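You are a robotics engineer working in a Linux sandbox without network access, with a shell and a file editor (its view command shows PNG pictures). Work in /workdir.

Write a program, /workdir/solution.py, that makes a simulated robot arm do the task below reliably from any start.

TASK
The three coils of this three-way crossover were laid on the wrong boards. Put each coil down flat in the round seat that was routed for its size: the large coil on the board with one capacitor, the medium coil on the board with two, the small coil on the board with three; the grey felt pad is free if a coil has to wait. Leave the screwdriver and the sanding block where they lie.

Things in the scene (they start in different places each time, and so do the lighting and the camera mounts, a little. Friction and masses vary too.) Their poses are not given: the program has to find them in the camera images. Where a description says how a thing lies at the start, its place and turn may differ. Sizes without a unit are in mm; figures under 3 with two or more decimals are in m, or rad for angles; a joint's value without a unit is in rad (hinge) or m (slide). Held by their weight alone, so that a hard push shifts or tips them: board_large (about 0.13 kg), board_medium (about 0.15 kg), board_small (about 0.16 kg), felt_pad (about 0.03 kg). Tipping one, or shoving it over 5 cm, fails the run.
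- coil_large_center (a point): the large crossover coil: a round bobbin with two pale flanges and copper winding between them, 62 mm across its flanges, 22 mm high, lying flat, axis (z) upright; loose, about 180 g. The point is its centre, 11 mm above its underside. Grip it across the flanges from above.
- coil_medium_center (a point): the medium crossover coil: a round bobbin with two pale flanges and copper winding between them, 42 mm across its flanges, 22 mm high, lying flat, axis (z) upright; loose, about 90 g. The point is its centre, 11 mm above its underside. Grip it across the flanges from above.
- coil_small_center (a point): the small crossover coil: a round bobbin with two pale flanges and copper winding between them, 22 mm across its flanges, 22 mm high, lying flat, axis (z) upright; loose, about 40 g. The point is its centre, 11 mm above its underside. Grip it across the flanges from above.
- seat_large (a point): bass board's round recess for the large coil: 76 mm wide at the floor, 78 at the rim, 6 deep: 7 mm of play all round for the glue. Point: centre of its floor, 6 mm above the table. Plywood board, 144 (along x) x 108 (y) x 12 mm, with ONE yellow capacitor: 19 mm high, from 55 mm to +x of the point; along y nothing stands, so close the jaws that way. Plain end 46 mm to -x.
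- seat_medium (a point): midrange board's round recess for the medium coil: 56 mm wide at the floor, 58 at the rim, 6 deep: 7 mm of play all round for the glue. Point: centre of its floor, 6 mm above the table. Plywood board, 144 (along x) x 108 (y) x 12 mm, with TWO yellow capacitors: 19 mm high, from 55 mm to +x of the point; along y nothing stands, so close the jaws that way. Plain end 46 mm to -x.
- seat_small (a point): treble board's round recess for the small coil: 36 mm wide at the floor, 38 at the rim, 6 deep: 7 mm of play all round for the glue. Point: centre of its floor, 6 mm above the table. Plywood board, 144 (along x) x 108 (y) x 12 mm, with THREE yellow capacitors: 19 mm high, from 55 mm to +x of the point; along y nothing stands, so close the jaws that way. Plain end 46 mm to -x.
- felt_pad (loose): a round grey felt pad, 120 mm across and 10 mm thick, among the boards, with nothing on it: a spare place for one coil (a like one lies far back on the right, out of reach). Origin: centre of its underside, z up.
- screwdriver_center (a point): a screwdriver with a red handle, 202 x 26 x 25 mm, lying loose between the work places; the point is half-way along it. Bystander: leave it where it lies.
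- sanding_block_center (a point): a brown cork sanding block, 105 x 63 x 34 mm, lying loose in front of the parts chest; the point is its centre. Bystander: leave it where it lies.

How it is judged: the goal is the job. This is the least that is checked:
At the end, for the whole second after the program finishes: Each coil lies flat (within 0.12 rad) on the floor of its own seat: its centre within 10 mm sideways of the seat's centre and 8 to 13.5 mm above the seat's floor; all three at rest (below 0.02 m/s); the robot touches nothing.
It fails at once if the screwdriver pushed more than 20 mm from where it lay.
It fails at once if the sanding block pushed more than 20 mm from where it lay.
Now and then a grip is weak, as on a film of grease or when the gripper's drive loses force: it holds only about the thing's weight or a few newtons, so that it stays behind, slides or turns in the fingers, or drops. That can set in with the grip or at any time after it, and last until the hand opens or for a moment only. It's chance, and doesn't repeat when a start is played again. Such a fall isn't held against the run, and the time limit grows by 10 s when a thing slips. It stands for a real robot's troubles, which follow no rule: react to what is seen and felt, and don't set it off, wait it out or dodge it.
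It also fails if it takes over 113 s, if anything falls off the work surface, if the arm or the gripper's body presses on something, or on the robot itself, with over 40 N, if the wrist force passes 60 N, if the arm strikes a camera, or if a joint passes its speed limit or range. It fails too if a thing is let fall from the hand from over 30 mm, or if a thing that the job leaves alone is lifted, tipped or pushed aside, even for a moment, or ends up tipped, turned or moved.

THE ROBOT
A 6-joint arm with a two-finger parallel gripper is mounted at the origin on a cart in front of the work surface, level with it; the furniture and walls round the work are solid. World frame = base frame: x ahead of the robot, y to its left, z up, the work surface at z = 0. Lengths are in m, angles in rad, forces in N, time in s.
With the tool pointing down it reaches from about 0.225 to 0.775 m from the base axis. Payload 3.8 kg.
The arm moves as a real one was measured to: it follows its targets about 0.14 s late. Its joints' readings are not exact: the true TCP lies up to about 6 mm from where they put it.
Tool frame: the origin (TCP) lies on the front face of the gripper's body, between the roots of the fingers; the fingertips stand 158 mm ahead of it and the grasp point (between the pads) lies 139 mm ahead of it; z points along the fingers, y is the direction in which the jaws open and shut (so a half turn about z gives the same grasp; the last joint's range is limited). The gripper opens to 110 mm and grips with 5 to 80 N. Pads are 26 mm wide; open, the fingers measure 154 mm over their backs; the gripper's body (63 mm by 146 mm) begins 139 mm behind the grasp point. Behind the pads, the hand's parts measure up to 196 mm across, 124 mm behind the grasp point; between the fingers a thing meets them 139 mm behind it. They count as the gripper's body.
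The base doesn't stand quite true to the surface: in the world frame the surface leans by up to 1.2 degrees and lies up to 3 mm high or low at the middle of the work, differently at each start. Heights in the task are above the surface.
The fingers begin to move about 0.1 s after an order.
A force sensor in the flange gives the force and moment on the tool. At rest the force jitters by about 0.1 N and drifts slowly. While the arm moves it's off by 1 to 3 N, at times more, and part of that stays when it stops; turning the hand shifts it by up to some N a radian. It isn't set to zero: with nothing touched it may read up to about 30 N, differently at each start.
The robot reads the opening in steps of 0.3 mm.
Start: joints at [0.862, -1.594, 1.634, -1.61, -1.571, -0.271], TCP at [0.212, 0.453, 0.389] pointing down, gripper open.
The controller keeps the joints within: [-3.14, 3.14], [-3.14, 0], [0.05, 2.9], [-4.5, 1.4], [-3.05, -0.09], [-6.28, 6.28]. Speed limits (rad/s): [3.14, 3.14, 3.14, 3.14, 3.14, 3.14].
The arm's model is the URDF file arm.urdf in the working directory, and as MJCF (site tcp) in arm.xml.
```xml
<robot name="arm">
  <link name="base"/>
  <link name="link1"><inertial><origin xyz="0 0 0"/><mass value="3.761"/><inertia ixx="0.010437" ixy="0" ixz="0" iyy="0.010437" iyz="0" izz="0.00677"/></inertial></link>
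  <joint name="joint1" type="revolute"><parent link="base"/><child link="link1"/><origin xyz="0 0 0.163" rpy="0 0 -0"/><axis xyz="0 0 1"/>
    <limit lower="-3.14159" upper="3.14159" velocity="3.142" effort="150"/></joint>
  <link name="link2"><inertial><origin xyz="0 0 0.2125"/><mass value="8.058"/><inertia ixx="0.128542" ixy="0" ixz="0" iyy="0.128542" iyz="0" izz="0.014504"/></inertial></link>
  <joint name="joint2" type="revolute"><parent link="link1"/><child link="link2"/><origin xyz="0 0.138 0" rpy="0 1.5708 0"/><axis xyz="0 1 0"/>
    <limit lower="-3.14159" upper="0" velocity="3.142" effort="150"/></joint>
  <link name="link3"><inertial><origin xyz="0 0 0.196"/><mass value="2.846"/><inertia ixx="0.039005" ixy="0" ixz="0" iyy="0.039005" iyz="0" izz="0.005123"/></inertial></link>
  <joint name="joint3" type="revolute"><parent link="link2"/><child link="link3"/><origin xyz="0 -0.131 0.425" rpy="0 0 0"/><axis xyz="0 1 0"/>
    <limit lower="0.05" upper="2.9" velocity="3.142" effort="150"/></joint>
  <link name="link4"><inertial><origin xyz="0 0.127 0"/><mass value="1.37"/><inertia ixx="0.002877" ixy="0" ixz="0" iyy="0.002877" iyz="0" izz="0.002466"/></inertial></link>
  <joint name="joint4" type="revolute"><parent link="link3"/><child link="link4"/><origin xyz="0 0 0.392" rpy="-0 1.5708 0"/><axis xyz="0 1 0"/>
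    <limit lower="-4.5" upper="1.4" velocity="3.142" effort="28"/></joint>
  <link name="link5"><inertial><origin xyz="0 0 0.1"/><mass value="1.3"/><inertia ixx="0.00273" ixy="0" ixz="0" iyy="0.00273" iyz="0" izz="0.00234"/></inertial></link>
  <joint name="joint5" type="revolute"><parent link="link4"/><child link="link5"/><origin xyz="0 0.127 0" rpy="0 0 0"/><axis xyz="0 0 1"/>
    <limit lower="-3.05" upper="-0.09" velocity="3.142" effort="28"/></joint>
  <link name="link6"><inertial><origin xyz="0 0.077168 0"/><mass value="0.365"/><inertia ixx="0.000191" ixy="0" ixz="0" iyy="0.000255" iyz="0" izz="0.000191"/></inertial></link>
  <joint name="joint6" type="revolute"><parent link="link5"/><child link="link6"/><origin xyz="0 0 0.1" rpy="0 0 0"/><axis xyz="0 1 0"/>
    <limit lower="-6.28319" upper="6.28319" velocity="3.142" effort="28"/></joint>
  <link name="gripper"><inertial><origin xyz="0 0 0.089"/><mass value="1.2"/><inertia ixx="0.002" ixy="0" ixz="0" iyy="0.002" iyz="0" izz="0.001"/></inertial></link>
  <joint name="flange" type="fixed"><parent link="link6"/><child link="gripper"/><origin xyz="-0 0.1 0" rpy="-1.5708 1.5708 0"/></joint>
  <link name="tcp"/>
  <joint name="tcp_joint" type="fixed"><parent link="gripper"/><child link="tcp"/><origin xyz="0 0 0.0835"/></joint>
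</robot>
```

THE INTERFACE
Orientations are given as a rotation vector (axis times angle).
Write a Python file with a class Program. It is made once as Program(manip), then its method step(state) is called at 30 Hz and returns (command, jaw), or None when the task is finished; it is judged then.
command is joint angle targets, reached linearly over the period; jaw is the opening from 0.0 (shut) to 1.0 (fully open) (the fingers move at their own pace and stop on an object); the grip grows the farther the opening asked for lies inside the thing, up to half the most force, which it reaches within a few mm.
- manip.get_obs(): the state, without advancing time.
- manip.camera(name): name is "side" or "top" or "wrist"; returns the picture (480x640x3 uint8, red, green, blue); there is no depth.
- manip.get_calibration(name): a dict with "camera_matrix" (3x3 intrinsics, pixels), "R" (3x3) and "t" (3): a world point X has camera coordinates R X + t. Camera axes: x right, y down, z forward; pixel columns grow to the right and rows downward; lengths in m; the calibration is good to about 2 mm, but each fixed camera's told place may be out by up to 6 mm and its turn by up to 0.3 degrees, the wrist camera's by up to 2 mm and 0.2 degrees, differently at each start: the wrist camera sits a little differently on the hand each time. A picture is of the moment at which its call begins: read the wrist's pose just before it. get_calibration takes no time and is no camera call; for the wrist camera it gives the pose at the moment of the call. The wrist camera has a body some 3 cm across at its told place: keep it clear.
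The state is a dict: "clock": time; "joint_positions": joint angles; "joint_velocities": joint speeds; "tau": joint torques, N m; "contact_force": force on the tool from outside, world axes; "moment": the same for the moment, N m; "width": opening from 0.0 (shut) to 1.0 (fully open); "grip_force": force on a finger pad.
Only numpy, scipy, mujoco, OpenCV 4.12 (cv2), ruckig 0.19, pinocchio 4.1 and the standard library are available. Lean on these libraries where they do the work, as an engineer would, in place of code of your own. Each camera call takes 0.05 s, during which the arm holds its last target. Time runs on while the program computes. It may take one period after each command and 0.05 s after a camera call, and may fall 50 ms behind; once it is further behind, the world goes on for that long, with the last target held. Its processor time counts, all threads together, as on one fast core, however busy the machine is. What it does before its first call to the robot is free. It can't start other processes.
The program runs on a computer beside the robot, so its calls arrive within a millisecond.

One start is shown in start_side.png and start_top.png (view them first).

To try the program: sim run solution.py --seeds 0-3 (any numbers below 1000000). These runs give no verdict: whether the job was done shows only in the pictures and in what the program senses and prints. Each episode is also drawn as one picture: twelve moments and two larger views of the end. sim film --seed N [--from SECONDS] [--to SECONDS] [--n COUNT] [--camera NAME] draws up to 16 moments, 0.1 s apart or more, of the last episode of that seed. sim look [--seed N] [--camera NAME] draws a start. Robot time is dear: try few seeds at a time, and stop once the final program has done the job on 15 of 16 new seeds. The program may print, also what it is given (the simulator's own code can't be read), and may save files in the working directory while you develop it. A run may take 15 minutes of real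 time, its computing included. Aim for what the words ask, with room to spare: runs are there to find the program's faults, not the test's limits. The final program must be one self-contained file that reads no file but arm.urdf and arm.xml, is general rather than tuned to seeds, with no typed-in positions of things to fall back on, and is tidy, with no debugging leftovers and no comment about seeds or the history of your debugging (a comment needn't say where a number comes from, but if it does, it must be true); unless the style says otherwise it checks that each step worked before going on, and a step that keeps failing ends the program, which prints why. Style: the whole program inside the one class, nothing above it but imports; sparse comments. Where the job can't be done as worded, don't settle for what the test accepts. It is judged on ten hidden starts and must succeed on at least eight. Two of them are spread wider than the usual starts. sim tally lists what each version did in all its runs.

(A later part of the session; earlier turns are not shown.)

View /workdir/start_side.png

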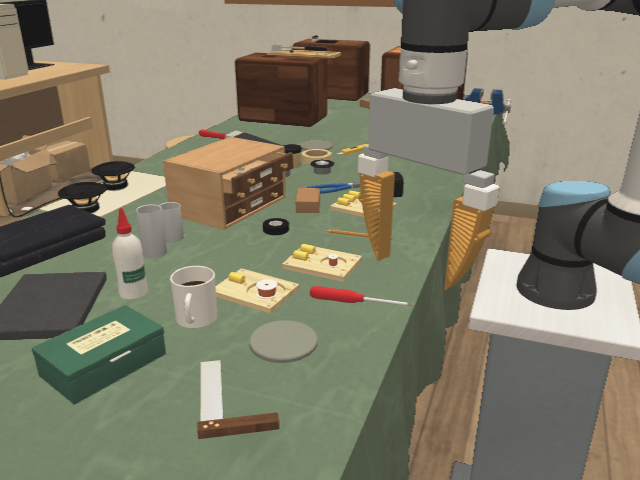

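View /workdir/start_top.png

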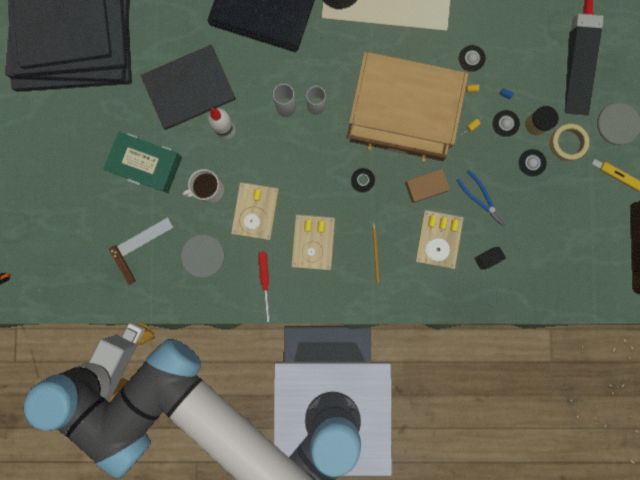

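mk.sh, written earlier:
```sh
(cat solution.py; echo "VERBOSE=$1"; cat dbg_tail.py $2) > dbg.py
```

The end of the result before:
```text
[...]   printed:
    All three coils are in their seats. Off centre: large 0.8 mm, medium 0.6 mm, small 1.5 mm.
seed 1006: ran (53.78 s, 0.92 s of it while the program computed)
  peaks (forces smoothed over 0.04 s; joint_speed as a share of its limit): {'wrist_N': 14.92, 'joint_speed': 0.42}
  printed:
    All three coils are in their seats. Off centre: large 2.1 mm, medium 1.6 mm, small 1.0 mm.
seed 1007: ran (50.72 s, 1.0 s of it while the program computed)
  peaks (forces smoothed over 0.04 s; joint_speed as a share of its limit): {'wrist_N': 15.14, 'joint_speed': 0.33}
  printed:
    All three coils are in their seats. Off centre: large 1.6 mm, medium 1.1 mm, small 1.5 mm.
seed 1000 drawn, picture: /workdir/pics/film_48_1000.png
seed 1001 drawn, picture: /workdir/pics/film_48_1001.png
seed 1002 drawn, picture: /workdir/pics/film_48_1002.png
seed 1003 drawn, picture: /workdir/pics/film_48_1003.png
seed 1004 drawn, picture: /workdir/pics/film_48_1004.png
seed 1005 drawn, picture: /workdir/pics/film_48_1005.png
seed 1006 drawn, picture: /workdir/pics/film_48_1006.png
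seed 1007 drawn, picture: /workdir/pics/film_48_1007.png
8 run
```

```bash
cd /workdir; sim run solution.py --seeds 1008-1015 | grep -v drawn; python -c "
import cv2,glob,numpy as np
T=[]
for s in range(1000,1016):
    f=sorted(glob.glob(f'pics/film_*_{s}.png'))[-1]; im=cv2.imread(f)[675:,600:]
    T.append(cv2.resize(im[110:320,110:510],None,fx=1.2,fy=1.2,interpolation=cv2.INTER_CUBIC))
cv2.imwrite('m.png',np.vstack([np.hstack(T[i:i+4]) for i in range(0,16,4)]))"
```

View /workdir/m.png

```text
seed 1008: ran (61.54 s, 1.43 s of it while the program computed)
  peaks (forces smoothed over 0.04 s; joint_speed as a share of its limit): {'wrist_N': 22.4, 'joint_speed': 0.43}
  printed:
    The grip on the small coil gave way as it was lifted.
    All three coils are in their seats. Off centre: large 1.5 mm, medium 2.0 mm, small 1.8 mm.
seed 1009: ran (52.78 s, 0.89 s of it while the program computed)
  peaks (forces smoothed over 0.04 s; joint_speed as a share of its limit): {'wrist_N': 18.7, 'joint_speed': 0.37}
  printed:
    All three coils are in their seats. Off centre: large 1.4 mm, medium 1.0 mm, small 2.1 mm.
seed 1010: ran (58.77 s, 1.15 s of it while the program computed)
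  peaks (forces smoothed over 0.04 s; joint_speed as a share of its limit): {'wrist_N': 26.87, 'joint_speed': 0.33}
  printed:
    The grip on the large coil gave way as it was lifted.
    All three coils are in their seats. Off centre: large 0.4 mm, medium 0.6 mm, small 0.2 mm.
seed 1011: ran (52.94 s, 1.59 s of it while the program computed)
  peaks (forces smoothed over 0.04 s; joint_speed as a share of its limit): {'wrist_N': 17.76, 'joint_speed': 0.46}
  printed:
    All three coils are in their seats. Off centre: large 1.0 mm, medium 0.4 mm, small 1.3 mm.
seed 1012: ran (51.89 s, 1.27 s of it while the program computed)
  peaks (forces smoothed over 0.04 s; joint_speed as a share of its limit): {'wrist_N': 20.78, 'joint_speed': 0.42}
  printed:
    All three coils are in their seats. Off centre: large 2.0 mm, medium 2.7 mm, small 2.8 mm.
seed 1013: ran (59.27 s, 1.02 s of it while the program computed)
  peaks (forces smoothed over 0.04 s; joint_speed as a share of its limit): {'wrist_N': 15.16, 'joint_speed': 0.37}
  printed:
    The grip on the large coil gave way as it was lifted.
    All three coils are in their seats. Off centre: large 1.7 mm, medium 1.8 mm, small 1.7 mm.
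seed 1014: ran (51.73 s, 0.98 s of it while the program computed)
  peaks (forces smoothed over 0.04 s; joint_speed as a share of its limit): {'wrist_N': 16.49, 'joint_speed': 0.4}
  printed:
    All three coils are in their seats. Off centre: large 0.6 mm, medium 1.5 mm, small 1.3 mm.
seed 1015: ran (54.07 s, 0.88 s of it while the program computed)
  peaks (forces smoothed over 0.04 s; joint_speed as a share of its limit): {'wrist_N': 18.73, 'joint_speed': 0.42}
  printed:
    All three coils are in their seats. Off centre: large 0.9 mm, medium 1.9 mm, small 1.1 mm.
8 run
```

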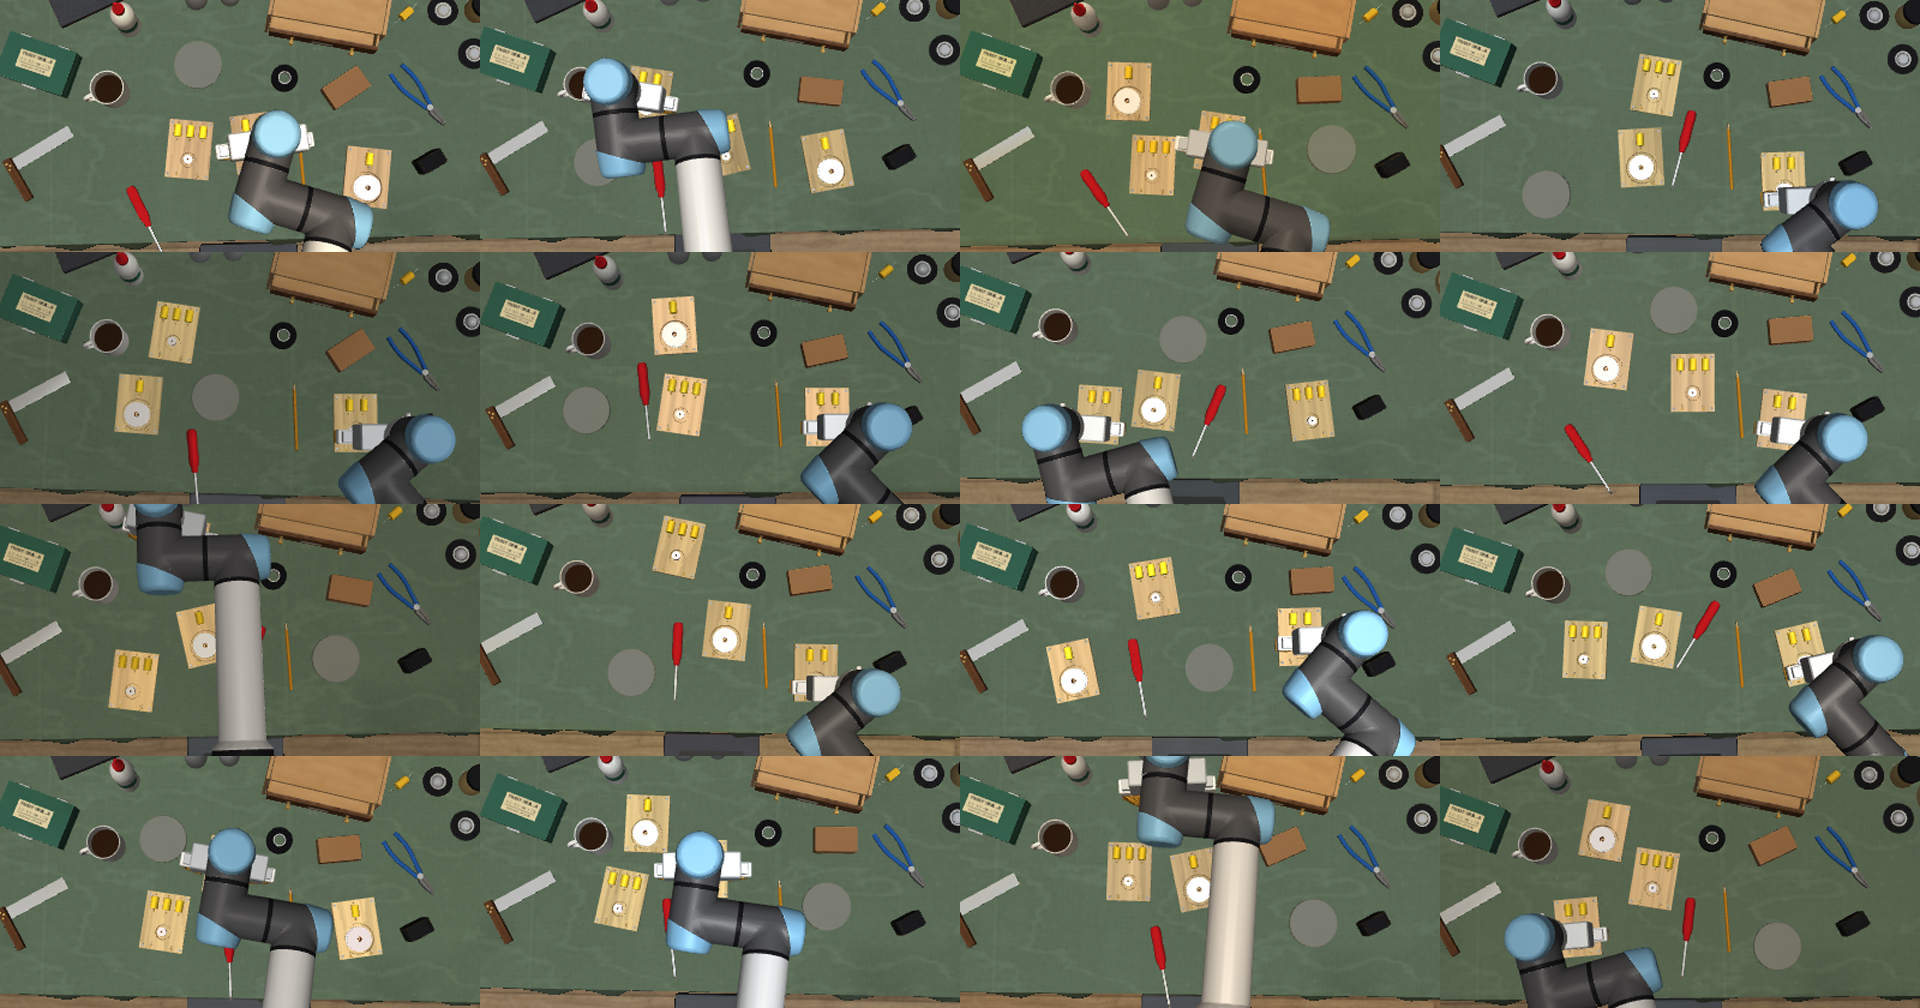

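```bash
cd /workdir; cat > t8.py <<'E'
import cv2,glob,numpy as np,subprocess
T=[];W=[]
for s in range(1000,1016):
    im=cv2.imread(sorted(glob.glob(f'pics/film_*_{s}.png'))[-1]); end=im[675:,600:]
    W.append(im[675+50:675+310,220:440])
    o=subprocess.run(f'sim film --seed {s} --from 0 --to 0.1 --n 1 --camera top',shell=True,capture_output=True,text=True).stdout
    a=cv2.imread(o.split()[-1])
    if s==1000: print(a.shape)
    if a.shape[1]>640: a=a[:,:300] if a.shape[0]<300 else a[:,:600]
    e=cv2.resize(end,a.shape[1::-1],interpolation=cv2.INTER_AREA)
    T.append(cv2.resize(cv2.addWeighted(a,.5,e,.5,0),(600,450),interpolation=cv2.INTER_CUBIC)[110:320,110:510])
cv2.imwrite('m.png',np.vstack([np.hstack(T[i:i+4]) for i in range(0,16,4)]))
cv2.imwrite('m2.png',np.vstack([np.hstack(W[i:i+8]) for i in (0,8)]))
E
python t8.py; sim tally solution.py | tail -8
```

View /workdir/m.png

View /workdir/m2.png

```text
(450, 1200, 3)
version 2, probe1.py: 2 runs, on seeds 2-3; peak wrist force 23 N, highest fall 0 mm, largest shift of a thing to be left alone 0 mm
version 3, dbg.py: 2 runs, on seeds 0-1; peak wrist force 2 N, highest fall 1 mm, largest shift of a thing to be left alone 0 mm
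version 4, dbg.py: 2 runs, on seeds 0-1; peak wrist force 21 N, highest fall 0 mm, largest shift of a thing to be left alone 1 mm
version 5, dbg.py: 6 runs, on seeds 2-7; peak wrist force 28 N, highest fall 0 mm, largest shift of a thing to be left alone 1 mm
version 6, dbg.py: 6 runs, on seeds 8-13; peak wrist force 2 N, highest fall 0 mm, largest shift of a thing to be left alone 0 mm
version 7, dbg.py: 4 runs, on seeds 8-11; peak wrist force 64 N, highest fall 39 mm, largest shift of a thing to be left alone 4 mm
version 8, dbg.py: 5 runs, on seeds 10,14-17; peak wrist force 20 N, highest fall 32 mm, largest shift of a thing to be left alone 32 mm
version 9, solution.py as it stands: 16 runs, on seeds 1000-1015; peak wrist force 27 N, highest fall 0 mm, largest shift of a thing to be left alone 1 mm
```

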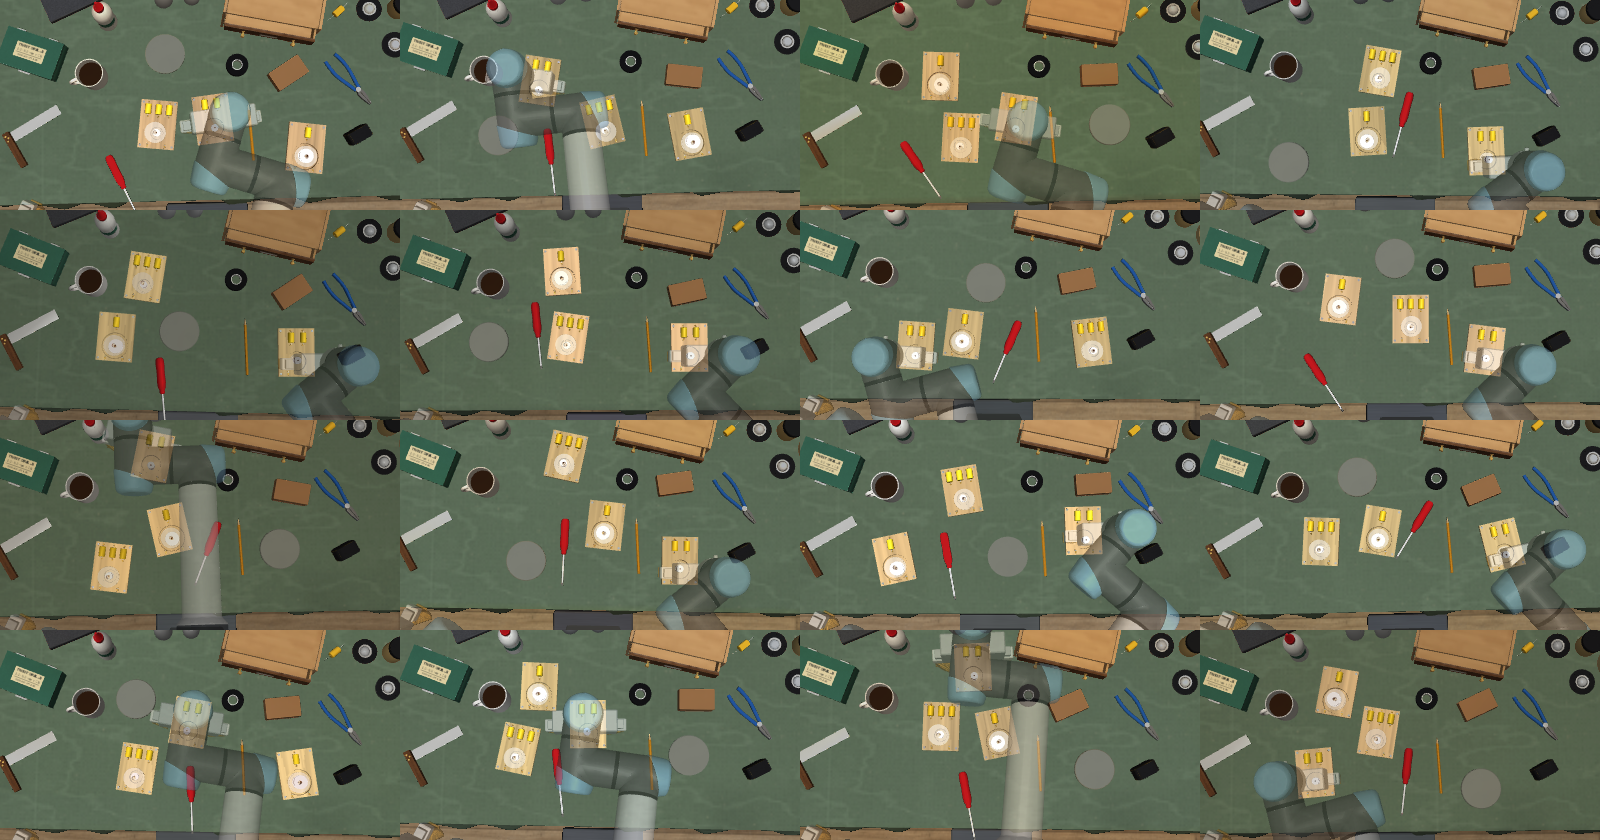

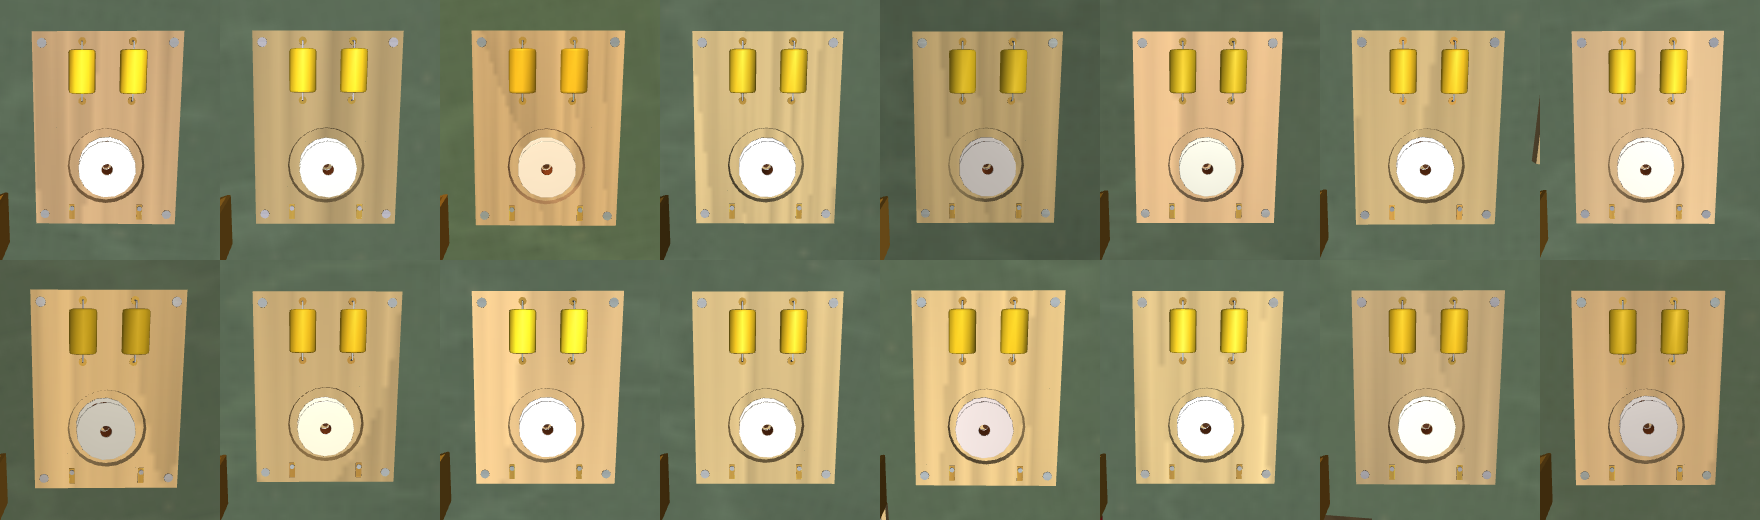

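```bash
cd /workdir; cat > t9.py <<'E'
import cv2,glob,numpy as np,subprocess
T=[]
for s in (10,14,15,16,17):
    end=cv2.imread(f'pics/film_40_{s}.png')[675:,600:]
    o=subprocess.run(f'sim film --seed {s} --from 0 --to 0.1 --n 1 --camera top',shell=True,capture_output=True,text=True).stdout
    a=cv2.imread(o.split()[-1])[:,:600]
    T.append(cv2.resize(cv2.addWeighted(a,.5,end,.5,0)[110:320,110:510],None,fx=1.5,fy=1.5))
T.append(T[0]*0); cv2.imwrite('m.png',np.vstack([np.hstack(T[:3]),np.hstack(T[3:])]))
E
python t9.py
```

View /workdir/m.png

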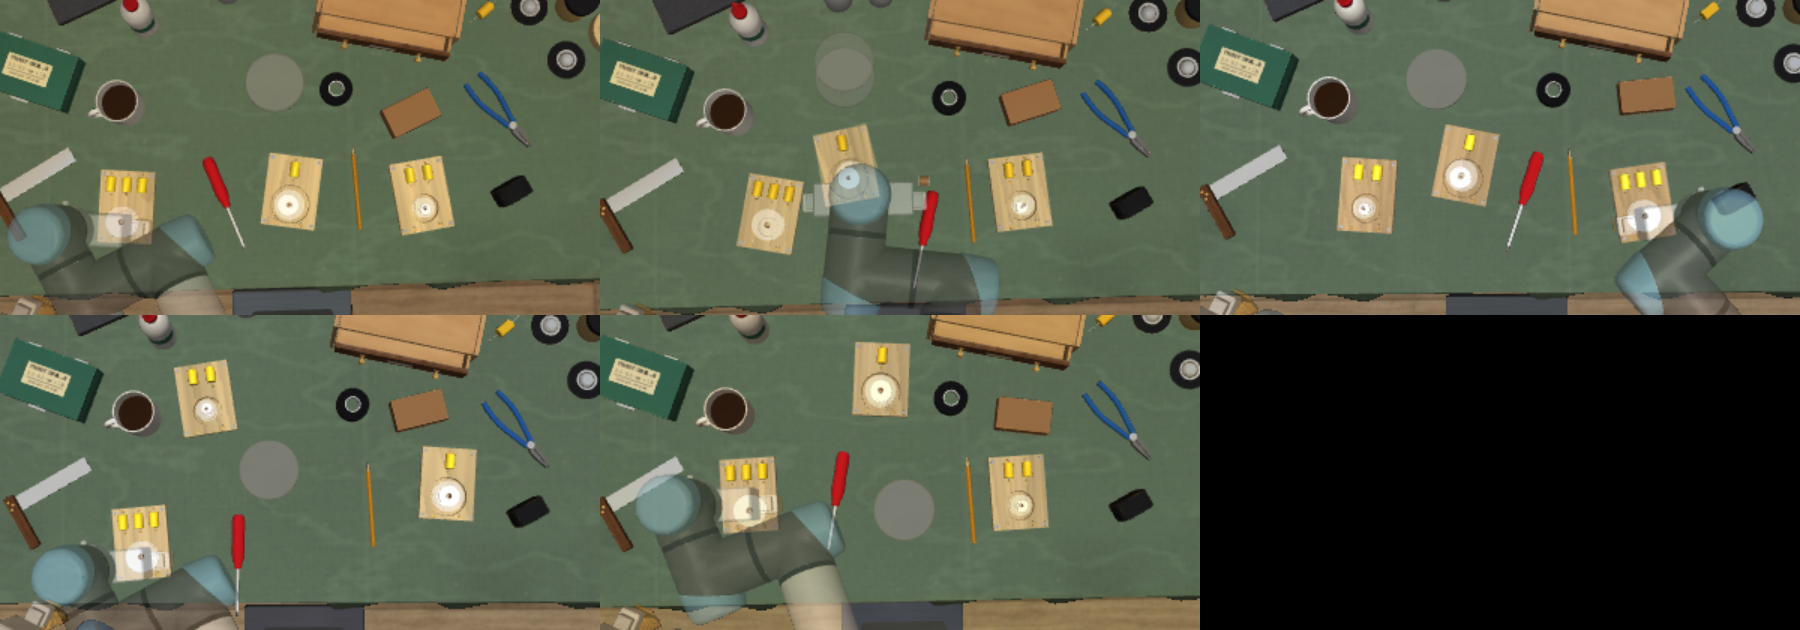

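```bash
cd /workdir; cp $(sim film --seed 14 --from 12.4 --to 13.9 --n 8 --camera wrist | awk '{print $2}') a.png; cp $(sim film --seed 14 --from 51.5 --to 57 --n 8 --camera wrist | awk '{print $2}') b.png; python -c "
import cv2,numpy as np; cv2.imwrite('m.png',np.vstack([cv2.imread('a.png'),cv2.imread('b.png')]))"
```

View /workdir/m.png

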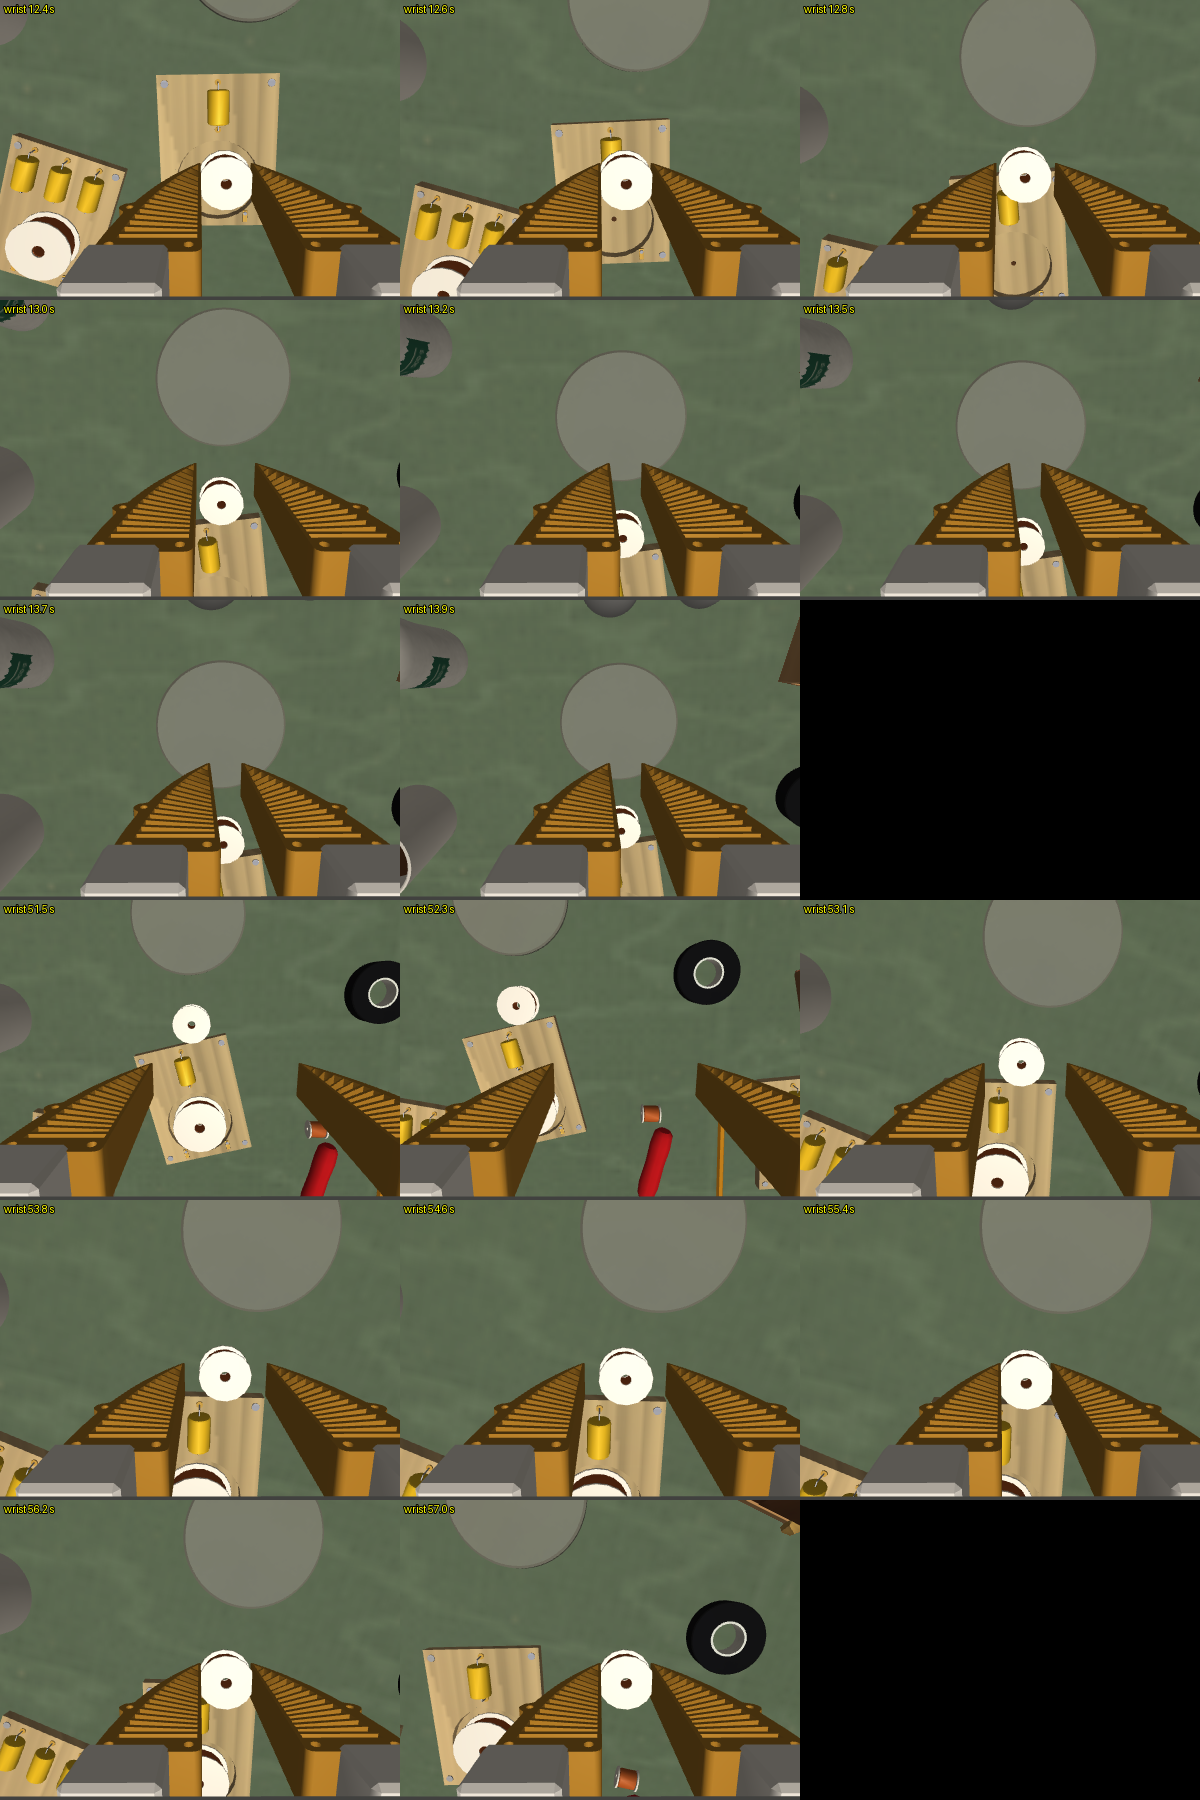

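```bash
cd /workdir; rm -rf data __pycache__ t?.py probe?.py base.py kin.py dbg*.py drop_tail.py mk.sh a.png b.png m.png m2.png; ls; sim tally solution.py | tail -1
```

```text
arm.urdf
arm.xml
pics
solution.py
start_side.png
start_top.png
version 9, solution.py as it stands: 16 runs, on seeds 1000-1015; peak wrist force 27 N, highest fall 0 mm, largest shift of a thing to be left alone 1 mm
```

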